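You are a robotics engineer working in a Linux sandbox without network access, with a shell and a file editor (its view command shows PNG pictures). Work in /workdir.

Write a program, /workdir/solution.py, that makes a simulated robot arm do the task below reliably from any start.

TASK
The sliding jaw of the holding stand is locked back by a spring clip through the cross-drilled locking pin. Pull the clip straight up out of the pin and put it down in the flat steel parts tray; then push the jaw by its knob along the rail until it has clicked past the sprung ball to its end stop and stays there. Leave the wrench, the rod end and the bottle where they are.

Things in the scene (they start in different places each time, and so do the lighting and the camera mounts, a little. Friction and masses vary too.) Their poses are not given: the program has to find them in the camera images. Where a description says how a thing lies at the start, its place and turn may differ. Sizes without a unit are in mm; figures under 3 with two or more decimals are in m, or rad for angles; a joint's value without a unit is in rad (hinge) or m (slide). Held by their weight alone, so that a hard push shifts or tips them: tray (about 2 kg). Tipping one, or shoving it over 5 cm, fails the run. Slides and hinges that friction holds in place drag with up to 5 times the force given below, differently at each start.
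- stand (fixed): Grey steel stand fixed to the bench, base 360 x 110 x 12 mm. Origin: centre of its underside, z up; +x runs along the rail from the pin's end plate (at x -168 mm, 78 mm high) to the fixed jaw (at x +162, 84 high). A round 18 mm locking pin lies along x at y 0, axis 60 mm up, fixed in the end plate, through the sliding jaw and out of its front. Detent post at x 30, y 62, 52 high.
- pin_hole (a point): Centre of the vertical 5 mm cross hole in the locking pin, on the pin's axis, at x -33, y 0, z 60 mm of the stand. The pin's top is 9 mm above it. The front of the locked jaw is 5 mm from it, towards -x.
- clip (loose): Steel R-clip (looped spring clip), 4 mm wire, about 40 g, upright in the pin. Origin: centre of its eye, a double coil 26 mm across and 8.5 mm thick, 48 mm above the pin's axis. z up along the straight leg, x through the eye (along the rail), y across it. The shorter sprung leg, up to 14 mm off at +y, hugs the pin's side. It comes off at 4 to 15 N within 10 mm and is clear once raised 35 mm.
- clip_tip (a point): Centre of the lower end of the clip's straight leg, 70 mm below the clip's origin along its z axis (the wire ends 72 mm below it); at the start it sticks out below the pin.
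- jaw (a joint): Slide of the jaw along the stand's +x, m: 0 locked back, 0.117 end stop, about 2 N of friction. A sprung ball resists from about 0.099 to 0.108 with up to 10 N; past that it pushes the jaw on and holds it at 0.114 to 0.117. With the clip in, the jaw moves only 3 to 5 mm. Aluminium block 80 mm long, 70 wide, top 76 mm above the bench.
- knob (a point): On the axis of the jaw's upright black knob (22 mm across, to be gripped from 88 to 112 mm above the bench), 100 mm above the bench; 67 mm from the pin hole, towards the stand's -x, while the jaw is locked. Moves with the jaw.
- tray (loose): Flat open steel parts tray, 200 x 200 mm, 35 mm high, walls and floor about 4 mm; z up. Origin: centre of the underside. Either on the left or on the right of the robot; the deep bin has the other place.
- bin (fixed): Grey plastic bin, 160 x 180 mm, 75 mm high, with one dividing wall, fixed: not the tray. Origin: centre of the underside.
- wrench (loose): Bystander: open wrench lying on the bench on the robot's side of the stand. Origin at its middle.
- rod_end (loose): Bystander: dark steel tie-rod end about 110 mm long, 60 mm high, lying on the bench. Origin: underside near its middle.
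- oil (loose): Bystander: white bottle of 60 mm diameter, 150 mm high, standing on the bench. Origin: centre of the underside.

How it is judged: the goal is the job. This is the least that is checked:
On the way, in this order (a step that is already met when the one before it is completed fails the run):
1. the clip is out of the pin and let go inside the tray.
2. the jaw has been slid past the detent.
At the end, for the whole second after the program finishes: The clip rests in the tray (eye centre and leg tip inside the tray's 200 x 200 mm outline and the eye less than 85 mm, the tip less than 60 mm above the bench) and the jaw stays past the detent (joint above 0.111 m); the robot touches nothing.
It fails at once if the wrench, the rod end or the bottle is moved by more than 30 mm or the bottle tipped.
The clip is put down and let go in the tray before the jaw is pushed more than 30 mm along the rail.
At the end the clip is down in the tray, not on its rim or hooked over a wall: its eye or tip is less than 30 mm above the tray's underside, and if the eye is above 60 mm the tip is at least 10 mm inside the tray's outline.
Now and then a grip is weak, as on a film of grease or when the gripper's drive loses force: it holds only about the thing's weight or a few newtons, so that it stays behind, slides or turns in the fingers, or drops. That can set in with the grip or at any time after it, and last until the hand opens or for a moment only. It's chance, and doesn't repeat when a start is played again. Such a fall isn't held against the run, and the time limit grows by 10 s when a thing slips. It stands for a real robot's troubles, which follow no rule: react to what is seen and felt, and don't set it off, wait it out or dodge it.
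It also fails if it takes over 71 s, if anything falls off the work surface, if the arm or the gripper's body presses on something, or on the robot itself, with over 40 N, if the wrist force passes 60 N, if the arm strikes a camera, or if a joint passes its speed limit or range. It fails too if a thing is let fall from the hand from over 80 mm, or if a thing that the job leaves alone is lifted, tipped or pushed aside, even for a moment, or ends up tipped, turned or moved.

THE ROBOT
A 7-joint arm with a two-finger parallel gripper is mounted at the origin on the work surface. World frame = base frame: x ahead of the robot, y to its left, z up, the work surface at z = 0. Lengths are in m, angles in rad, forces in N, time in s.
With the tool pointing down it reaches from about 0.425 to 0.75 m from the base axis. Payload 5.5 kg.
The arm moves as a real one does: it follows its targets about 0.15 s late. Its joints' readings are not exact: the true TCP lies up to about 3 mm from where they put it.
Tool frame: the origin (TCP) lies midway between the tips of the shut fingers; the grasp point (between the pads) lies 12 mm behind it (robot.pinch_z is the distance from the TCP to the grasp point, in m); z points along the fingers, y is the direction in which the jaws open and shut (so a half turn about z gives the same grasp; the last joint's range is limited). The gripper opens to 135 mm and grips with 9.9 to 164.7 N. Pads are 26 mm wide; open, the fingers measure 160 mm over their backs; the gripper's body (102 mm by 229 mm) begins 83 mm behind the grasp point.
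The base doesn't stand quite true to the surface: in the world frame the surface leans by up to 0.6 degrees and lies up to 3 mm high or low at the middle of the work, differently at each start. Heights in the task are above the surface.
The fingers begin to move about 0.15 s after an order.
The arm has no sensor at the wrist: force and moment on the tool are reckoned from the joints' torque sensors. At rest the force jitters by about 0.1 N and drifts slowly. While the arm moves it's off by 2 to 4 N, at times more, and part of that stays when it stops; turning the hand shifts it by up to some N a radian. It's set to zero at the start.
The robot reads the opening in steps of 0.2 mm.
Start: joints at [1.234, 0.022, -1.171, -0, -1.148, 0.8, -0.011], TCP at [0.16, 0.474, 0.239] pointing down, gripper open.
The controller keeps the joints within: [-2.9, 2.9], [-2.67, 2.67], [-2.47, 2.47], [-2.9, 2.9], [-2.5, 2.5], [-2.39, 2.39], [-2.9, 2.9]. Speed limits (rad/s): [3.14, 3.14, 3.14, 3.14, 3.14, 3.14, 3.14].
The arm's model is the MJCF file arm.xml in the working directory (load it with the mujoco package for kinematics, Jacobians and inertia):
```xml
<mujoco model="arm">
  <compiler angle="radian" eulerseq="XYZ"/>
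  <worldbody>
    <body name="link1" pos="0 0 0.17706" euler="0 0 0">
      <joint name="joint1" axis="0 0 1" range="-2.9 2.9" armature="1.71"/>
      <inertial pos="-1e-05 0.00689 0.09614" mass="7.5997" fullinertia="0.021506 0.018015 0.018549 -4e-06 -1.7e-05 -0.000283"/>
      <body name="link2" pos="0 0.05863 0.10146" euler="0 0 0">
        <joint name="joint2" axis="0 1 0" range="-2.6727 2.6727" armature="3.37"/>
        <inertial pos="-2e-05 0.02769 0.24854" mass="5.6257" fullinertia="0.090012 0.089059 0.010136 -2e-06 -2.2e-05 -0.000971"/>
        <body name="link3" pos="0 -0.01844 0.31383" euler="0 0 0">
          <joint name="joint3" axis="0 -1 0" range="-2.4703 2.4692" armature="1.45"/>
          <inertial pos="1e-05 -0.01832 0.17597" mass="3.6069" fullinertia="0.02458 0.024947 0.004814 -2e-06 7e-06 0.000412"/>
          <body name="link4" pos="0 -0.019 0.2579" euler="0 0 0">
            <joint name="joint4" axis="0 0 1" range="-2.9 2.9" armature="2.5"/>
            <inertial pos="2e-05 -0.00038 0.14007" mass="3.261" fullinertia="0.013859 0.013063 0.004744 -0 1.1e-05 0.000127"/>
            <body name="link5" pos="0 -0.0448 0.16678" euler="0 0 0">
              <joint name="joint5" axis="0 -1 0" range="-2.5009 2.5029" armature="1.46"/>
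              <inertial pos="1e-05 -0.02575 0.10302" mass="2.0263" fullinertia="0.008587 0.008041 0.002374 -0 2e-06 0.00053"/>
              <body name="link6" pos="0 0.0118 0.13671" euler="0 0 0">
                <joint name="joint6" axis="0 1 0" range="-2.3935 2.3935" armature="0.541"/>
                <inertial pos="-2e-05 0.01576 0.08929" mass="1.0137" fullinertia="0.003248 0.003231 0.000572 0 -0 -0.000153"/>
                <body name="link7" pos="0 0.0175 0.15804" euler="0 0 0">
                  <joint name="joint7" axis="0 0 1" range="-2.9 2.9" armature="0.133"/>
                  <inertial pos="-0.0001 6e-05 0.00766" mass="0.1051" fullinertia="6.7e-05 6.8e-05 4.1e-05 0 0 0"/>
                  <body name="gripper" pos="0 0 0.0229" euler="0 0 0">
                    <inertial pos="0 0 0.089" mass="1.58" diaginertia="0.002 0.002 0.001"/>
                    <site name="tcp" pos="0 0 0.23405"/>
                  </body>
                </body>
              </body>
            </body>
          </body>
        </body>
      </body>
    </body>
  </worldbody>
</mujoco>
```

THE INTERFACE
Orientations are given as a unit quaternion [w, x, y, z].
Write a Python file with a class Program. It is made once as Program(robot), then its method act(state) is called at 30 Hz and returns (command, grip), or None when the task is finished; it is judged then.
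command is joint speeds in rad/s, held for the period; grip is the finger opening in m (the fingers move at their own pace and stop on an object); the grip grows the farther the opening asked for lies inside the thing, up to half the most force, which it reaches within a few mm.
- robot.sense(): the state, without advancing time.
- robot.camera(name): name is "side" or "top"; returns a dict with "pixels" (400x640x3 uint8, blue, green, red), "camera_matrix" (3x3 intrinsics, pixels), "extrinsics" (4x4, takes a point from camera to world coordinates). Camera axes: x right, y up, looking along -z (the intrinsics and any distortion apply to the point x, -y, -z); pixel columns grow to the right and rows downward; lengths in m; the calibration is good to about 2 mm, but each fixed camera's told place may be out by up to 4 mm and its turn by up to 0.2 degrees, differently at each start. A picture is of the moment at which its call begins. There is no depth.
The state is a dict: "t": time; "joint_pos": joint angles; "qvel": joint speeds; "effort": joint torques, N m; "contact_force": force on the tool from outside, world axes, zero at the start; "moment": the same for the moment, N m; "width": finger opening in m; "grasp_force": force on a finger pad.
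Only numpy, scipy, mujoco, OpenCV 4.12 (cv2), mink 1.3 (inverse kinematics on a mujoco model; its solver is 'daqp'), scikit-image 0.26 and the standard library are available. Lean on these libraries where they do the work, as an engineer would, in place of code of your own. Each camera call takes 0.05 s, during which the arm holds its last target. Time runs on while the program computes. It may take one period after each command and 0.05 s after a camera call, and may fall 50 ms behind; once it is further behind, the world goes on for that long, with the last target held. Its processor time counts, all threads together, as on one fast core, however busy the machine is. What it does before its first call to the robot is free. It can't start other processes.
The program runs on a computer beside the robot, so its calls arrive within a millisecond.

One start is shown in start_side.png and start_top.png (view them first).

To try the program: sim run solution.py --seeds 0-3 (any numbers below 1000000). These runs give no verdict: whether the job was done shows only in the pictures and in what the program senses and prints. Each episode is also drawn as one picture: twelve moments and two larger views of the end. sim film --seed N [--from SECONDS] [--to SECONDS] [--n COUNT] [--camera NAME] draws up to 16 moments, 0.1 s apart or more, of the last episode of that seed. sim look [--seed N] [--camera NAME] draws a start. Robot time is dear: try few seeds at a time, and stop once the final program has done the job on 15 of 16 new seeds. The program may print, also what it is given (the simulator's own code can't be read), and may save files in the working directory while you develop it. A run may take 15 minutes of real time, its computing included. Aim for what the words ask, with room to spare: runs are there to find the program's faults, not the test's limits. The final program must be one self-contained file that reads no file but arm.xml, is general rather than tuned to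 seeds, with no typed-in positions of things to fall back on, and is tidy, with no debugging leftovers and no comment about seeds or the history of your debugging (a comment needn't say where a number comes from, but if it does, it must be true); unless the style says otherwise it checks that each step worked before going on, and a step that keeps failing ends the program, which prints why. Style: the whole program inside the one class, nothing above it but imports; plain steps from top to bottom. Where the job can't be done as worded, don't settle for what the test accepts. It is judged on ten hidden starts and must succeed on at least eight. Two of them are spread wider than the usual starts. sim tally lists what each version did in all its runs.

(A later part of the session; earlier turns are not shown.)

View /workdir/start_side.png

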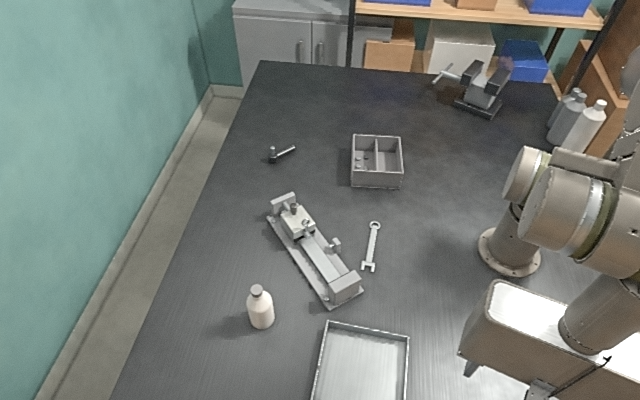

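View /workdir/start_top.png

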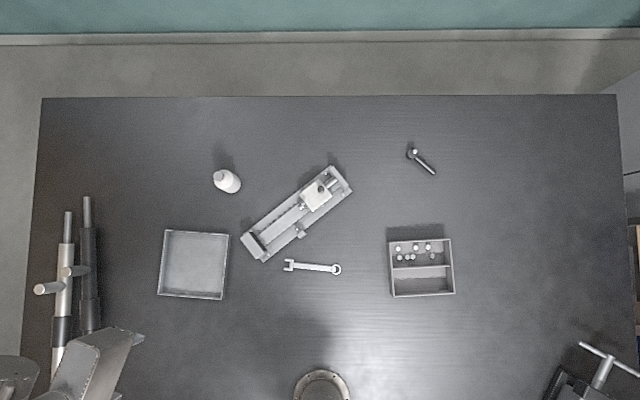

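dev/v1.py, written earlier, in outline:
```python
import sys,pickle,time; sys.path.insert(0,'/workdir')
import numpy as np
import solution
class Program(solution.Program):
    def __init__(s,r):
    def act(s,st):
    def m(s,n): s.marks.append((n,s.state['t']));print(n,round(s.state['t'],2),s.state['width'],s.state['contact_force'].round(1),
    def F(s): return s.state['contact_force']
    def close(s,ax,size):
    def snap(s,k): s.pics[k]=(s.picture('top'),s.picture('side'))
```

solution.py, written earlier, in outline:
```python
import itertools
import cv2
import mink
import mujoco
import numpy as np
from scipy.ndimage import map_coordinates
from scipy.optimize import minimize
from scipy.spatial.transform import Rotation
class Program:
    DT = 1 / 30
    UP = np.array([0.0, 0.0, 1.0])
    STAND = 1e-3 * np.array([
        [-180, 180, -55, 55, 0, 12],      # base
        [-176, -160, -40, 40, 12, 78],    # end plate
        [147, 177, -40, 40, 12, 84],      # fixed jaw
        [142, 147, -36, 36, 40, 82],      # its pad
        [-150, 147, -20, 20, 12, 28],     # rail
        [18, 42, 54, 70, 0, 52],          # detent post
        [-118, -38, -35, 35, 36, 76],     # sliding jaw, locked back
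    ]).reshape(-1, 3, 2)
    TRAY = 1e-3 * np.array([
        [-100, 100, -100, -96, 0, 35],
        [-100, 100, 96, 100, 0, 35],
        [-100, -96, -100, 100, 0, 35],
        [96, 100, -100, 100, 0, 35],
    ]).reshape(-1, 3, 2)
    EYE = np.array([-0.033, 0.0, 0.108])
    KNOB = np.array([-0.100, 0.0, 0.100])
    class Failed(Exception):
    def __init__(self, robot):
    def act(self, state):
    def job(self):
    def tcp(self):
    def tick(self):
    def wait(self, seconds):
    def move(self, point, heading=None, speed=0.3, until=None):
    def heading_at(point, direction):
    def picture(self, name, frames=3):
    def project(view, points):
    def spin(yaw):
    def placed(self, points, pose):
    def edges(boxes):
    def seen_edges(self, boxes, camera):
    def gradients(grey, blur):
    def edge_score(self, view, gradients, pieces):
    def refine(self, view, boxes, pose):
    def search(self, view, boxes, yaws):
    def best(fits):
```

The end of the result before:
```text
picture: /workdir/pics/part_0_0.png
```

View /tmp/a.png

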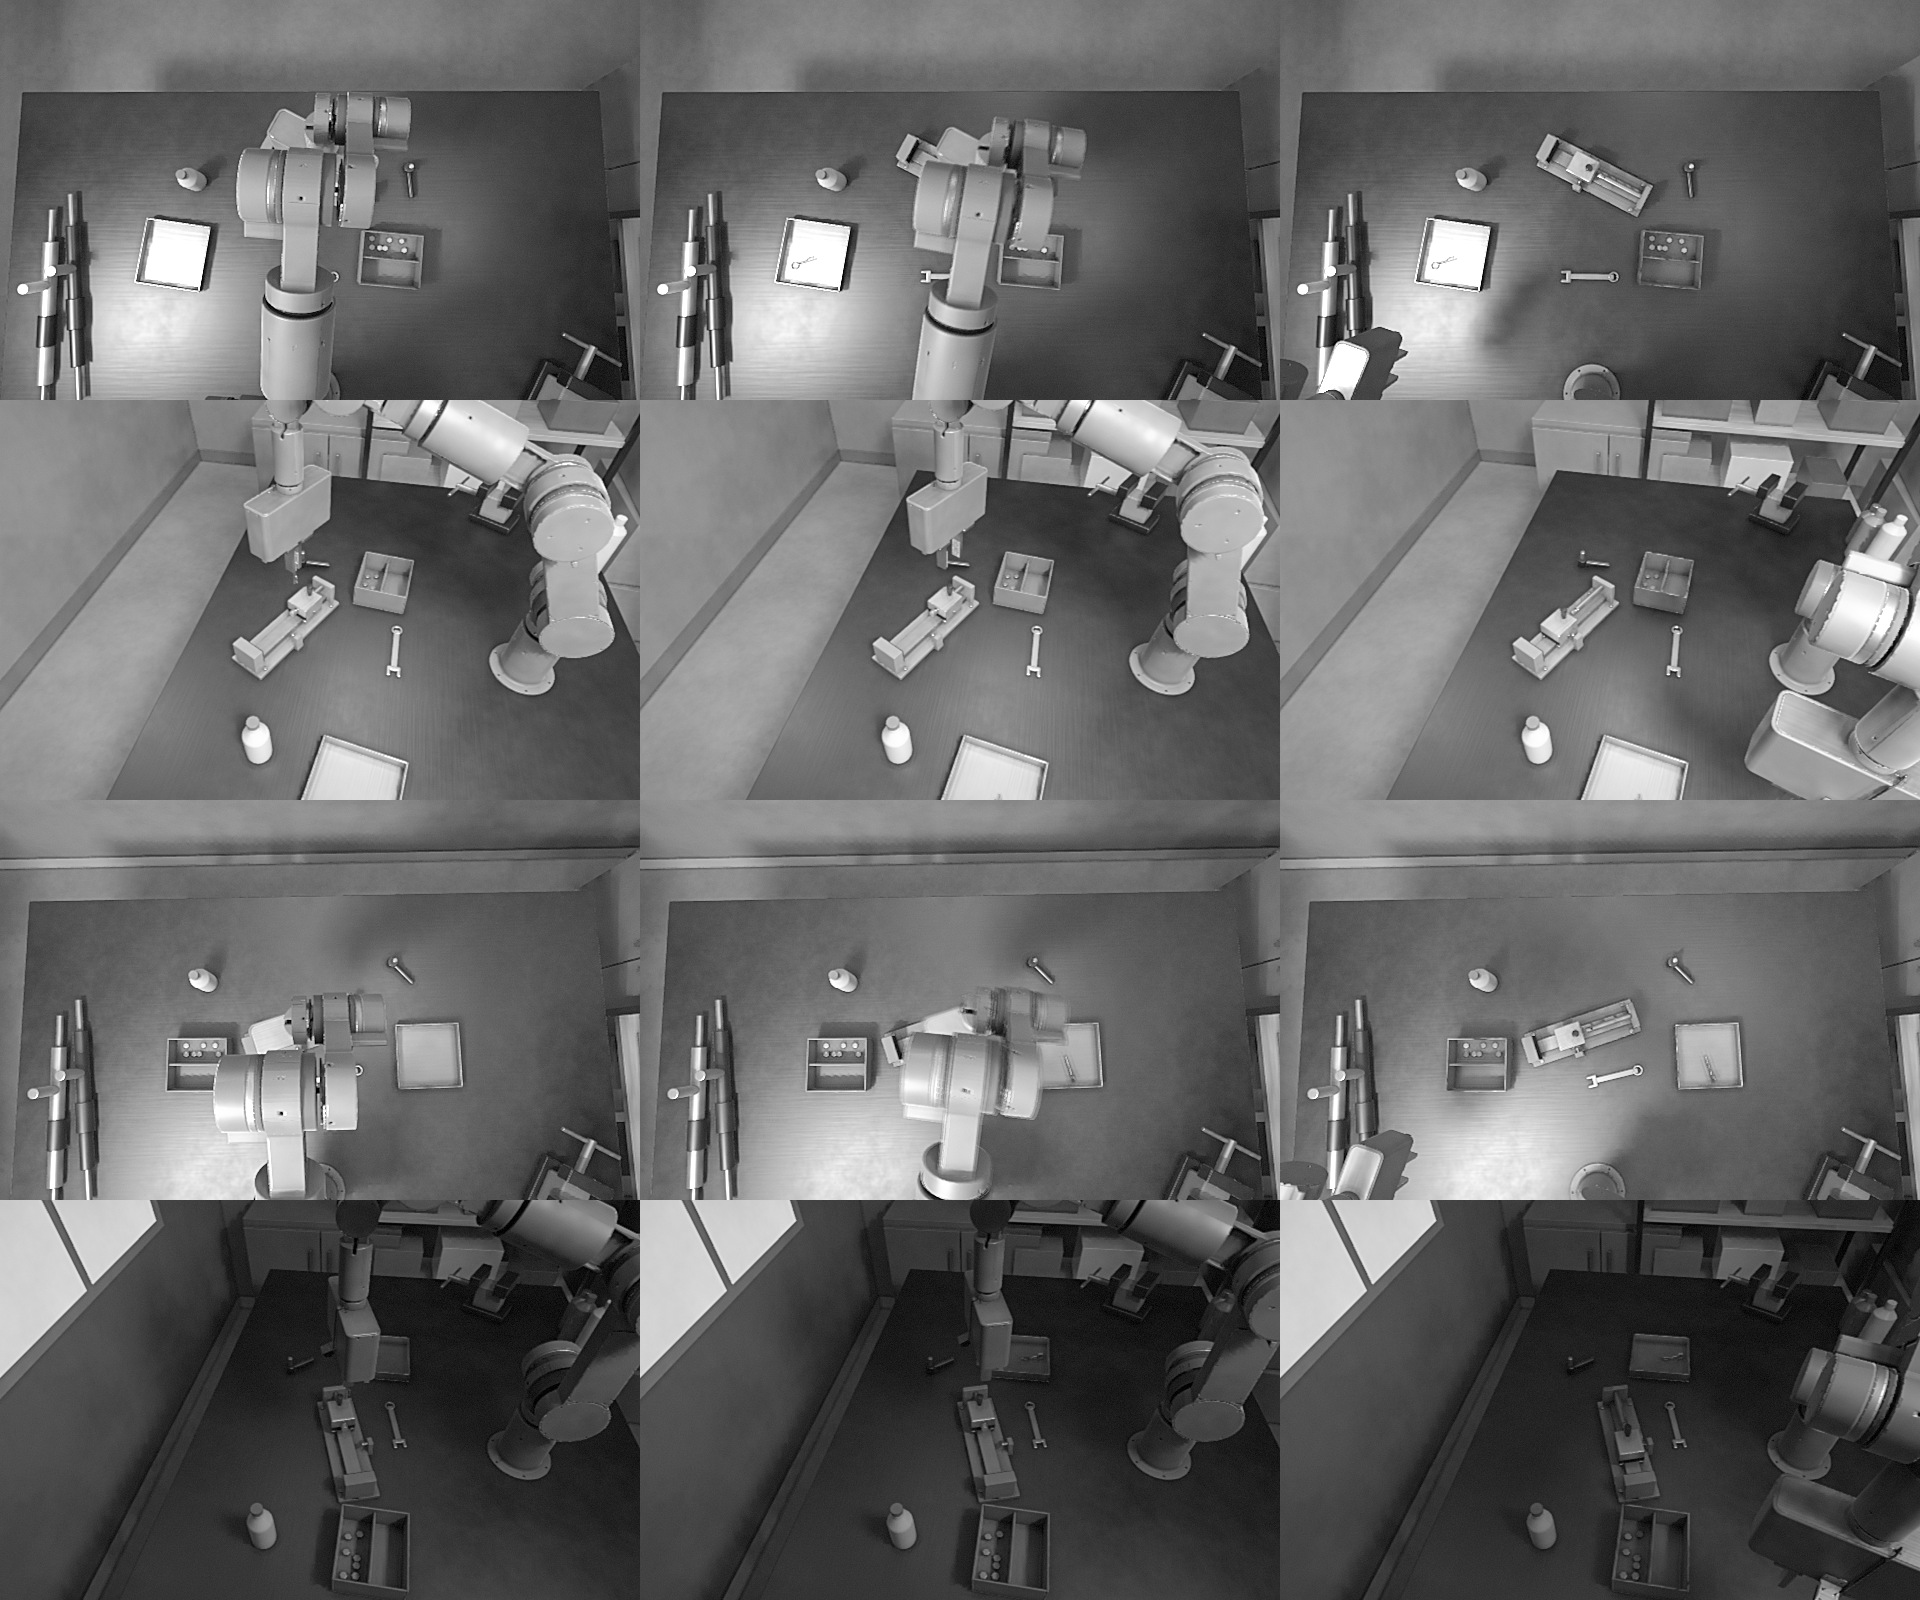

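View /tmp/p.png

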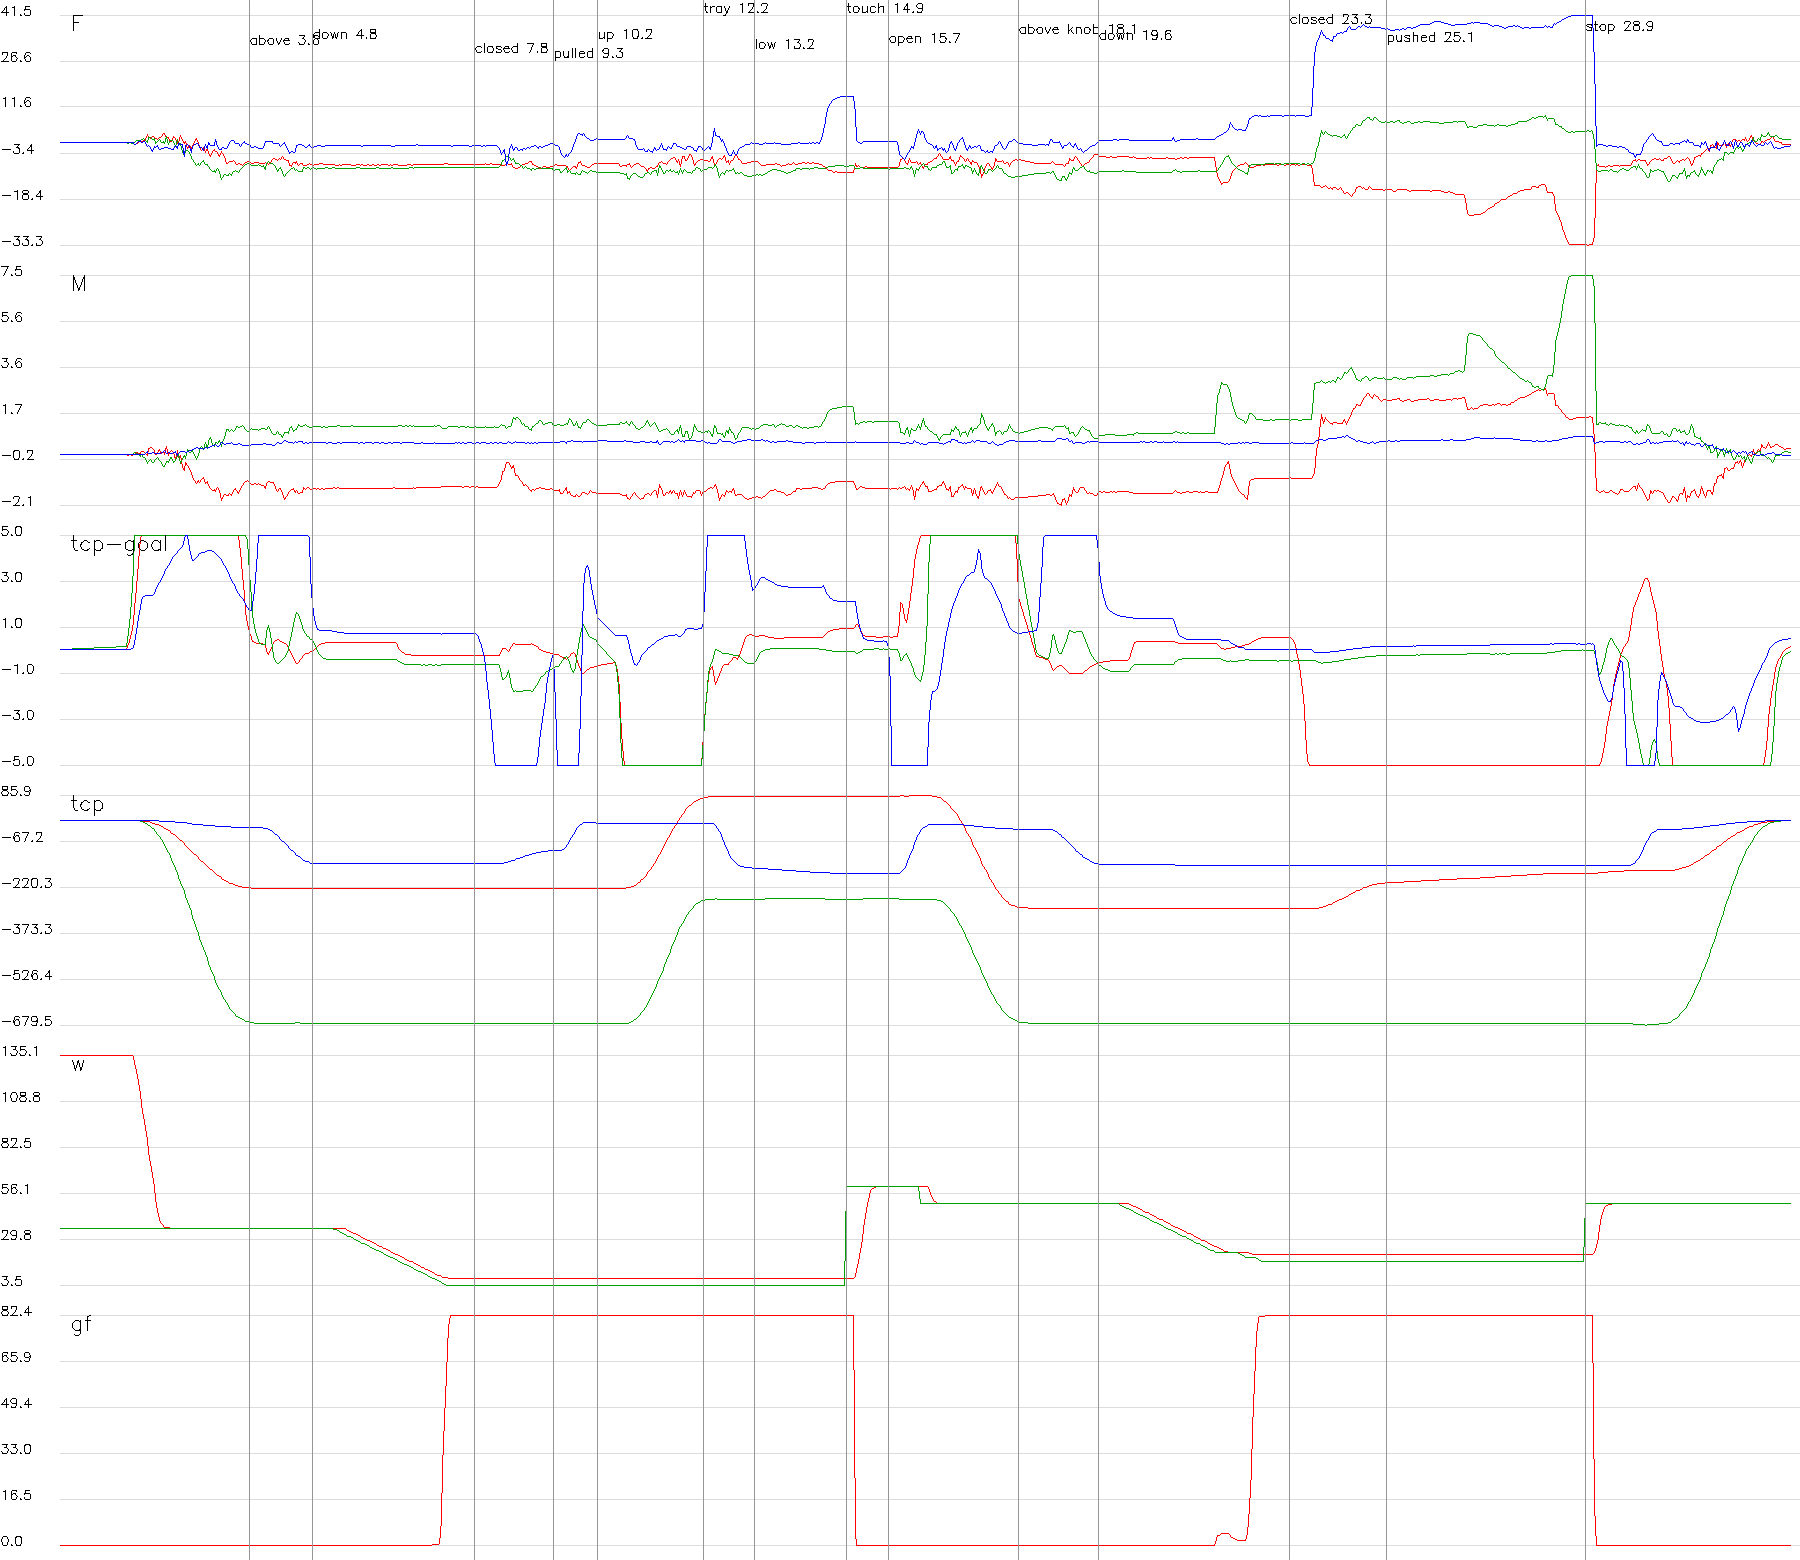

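```bash
cd /workdir; mkdir -p old; mv data/log* old/; cat > dev/drop.py <<'E'
import sys,pickle,time; sys.path[:0]=['/workdir','/workdir/dev']
import numpy as np
import v1
class Program(v1.Program):
    def job(s):
        top,side=s.picture('top'),s.picture('side');s.pics['start']=(top,side)
        o,yaw=s.locate_stand(top,side);s.yaw=yaw;sc,tr=s.search(top,s.TRAY,np.radians(np.arange(0,90,4)))
        s.pics['poses']=(o,yaw,tr)
        R=s.spin(yaw);ax=R[:,0];U=s.UP;home=s.goal.copy();h0=s.heading
        eye=o+R@s.EYE-.014*U;h=s.heading_at(eye,yaw);s.grip=.03
        yield from s.move(eye+.1*U,h,speed=.4)
        yield from s.move(eye,speed=.1)
        yield from s.close(ax,.0085)
        import os
        k=0
        while True:
            try: os.mkdir(f'data/k{k}');break
            except FileExistsError:k+=1
        lift,dist=[(.02,0),(.045,0),(.09,0),(.1,.02),(.1,.05),(.1,.09),(.1,.15),(.1,.22)][k%8];print(k,lift,dist);s.pics['k']=k
        p0=s.goal.copy()
        def chk():
            p=s.tcp()
            if p[2]-p0[2]>lift-.005 and np.linalg.norm((p-p0)[:2])>=dist: s.grip=.0095
        yield from s.move(s.goal+.045*U,speed=.05,until=chk)
        yield from s.move(s.goal+.06*U,until=chk)
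        t=np.array([tr[0],tr[1],s.goal[2]])
        yield from s.move(t,s.heading_at(t,yaw),until=chk)
        yield from s.move(home,h0,speed=.4);yield from s.wait(.5);s.snap('end')
E
sim run dev/drop.py --seeds 2-9 | grep -v drawn; cat > dev/show.py <<'E'
import sys,pickle,glob,cv2,numpy as np; sys.path.insert(0,'.')
from solution import Program as P
D=sorted((pickle.load(open(f,'rb'))['pics'] for f in glob.glob('data/log*')),key=lambda d:d['k']);rows=[]
for d in D:
    r=[]
    for j in(0,1):
        a,b=d['start'][j],d['end'][j];o,yaw,tr=d['poses'];c=P.project(a,o*.7+.3*np.array([tr[0],tr[1],0])).astype(int)
        la,lb=np.log(a['grey']+10),np.log(b['grey']+10);e=lb-la;e-=np.median(e)
        cr=lambda im:cv2.resize(im[c[1]-60:c[1]+60,c[0]-80:c[0]+80].clip(0,255).astype(np.uint8),None,fx=3,fy=3,interpolation=cv2.INTER_CUBIC)
        r+=[cr(b['grey']*230/np.percentile(b['grey'][100:300,200:450],99)),cr(128+e*300)]
    rows.append(cv2.hconcat(r))
for h in range(0,len(rows),4):cv2.imwrite(f'/tmp/d{h//4}.png',cv2.vconcat(rows[h:h+4]))
E
python dev/show.py
```

View /tmp/d0.png

View /tmp/d1.png

```text
seed 2: ran (14.66 s, 0.92 s of it while the program computed)
  peaks (forces smoothed over 0.04 s; joint_speed as a share of its limit): {'wrist_N': 13.2, 'joint_speed': 0.49}
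  printed:
    3 0.1 0.02
seed 3: ran (12.53 s, 0.9 s of it while the program computed)
  peaks (forces smoothed over 0.04 s; joint_speed as a share of its limit): {'wrist_N': 6.25, 'joint_speed': 0.57}
  printed:
    0 0.02 0
seed 4: ran (13.25 s, 0.92 s of it while the program computed)
  peaks (forces smoothed over 0.04 s; joint_speed as a share of its limit): {'wrist_N': 5.96, 'joint_speed': 0.64}
  printed:
    1 0.045 0
seed 5: ran (13.29 s, 0.92 s of it while the program computed)
  peaks (forces smoothed over 0.04 s; joint_speed as a share of its limit): {'wrist_N': 6.17, 'joint_speed': 0.52}
  printed:
    2 0.09 0
seed 6: ran (12.57 s, 0.93 s of it while the program computed)
  peaks (forces smoothed over 0.04 s; joint_speed as a share of its limit): {'wrist_N': 6.09, 'joint_speed': 0.52}
  printed:
    4 0.1 0.05
seed 7: ran (13.47 s, 0.83 s of it while the program computed)
  peaks (forces smoothed over 0.04 s; joint_speed as a share of its limit): {'wrist_N': 5.91, 'joint_speed': 0.64}
  printed:
    5 0.1 0.09
seed 8: ran (13.7 s, 0.9 s of it while the program computed)
  peaks (forces smoothed over 0.04 s; joint_speed as a share of its limit): {'wrist_N': 17.39, 'joint_speed': 0.57}
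  printed:
    6 0.1 0.15
seed 9: ran (15.12 s, 0.92 s of it while the program computed)
  peaks (forces smoothed over 0.04 s; joint_speed as a share of its limit): {'wrist_N': 10.85, 'joint_speed': 0.5}
  printed:
    7 0.1 0.22
8 run
```

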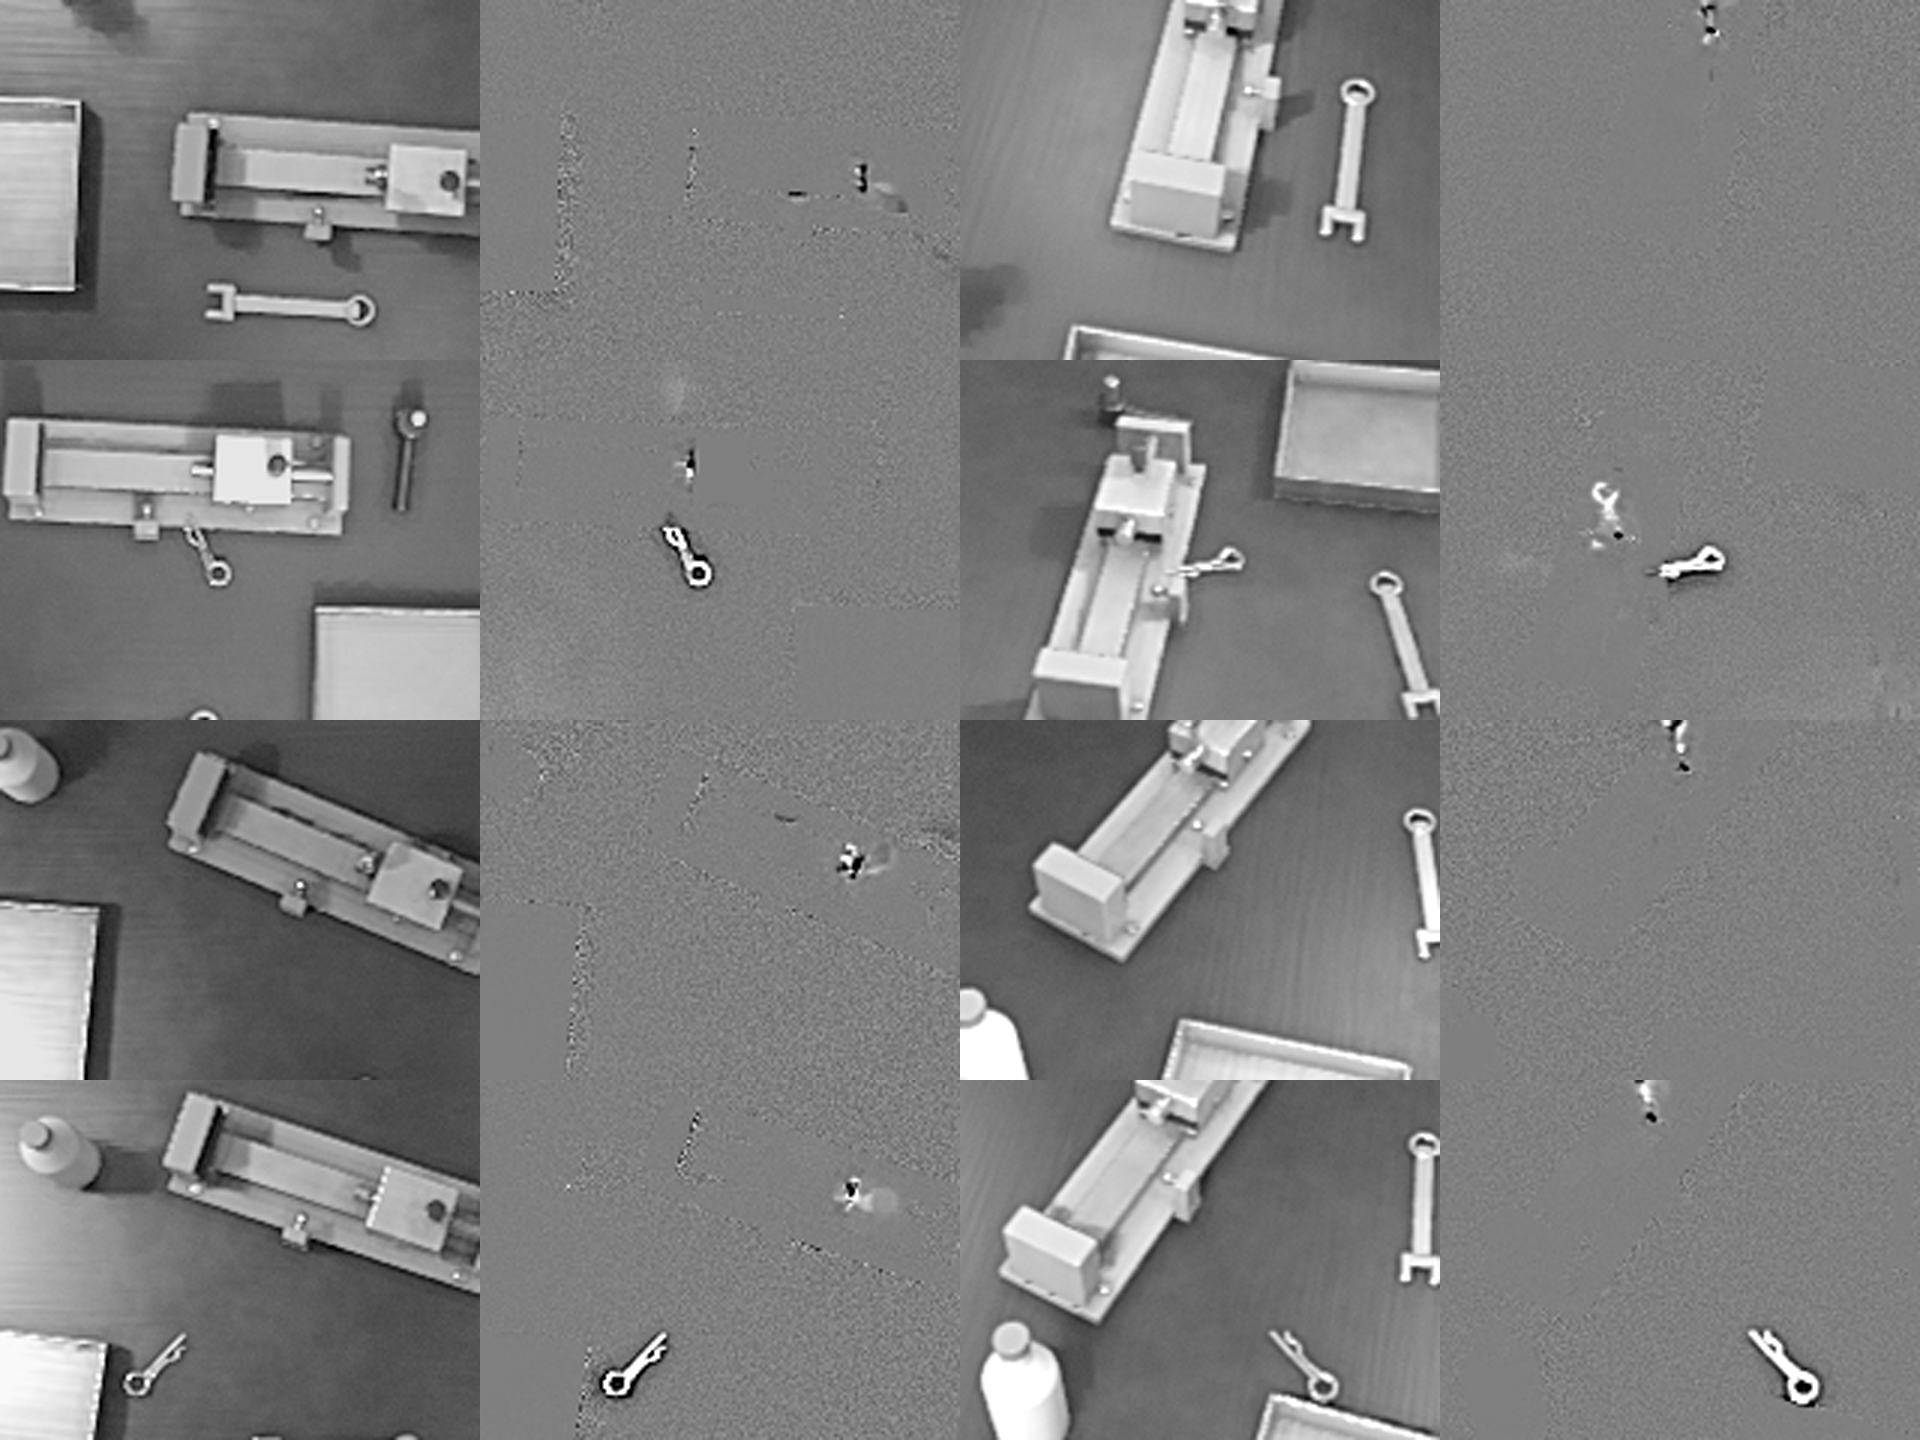

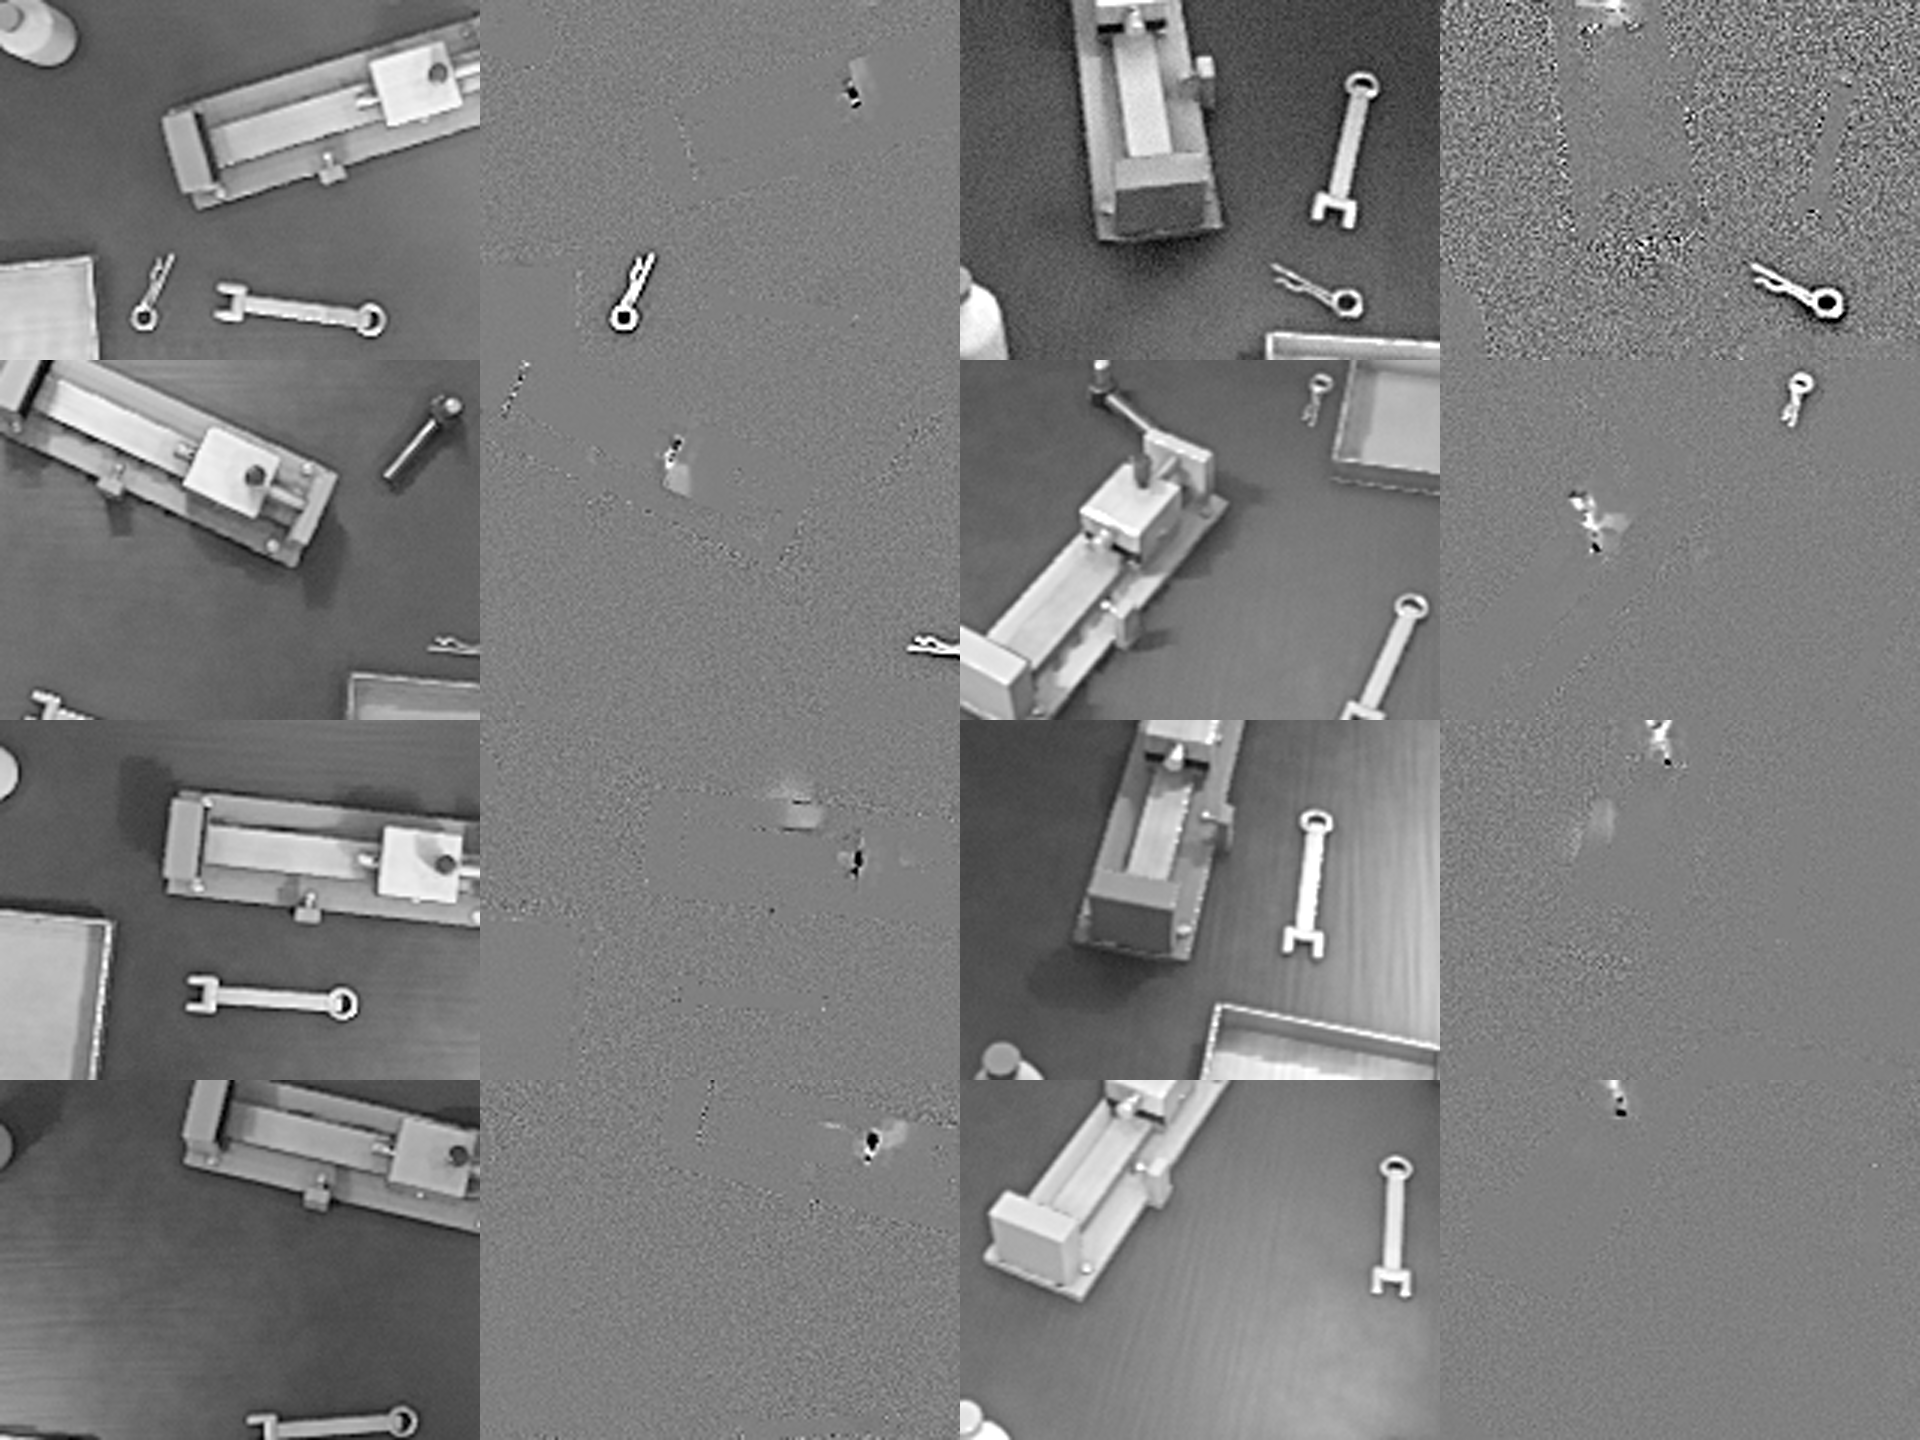

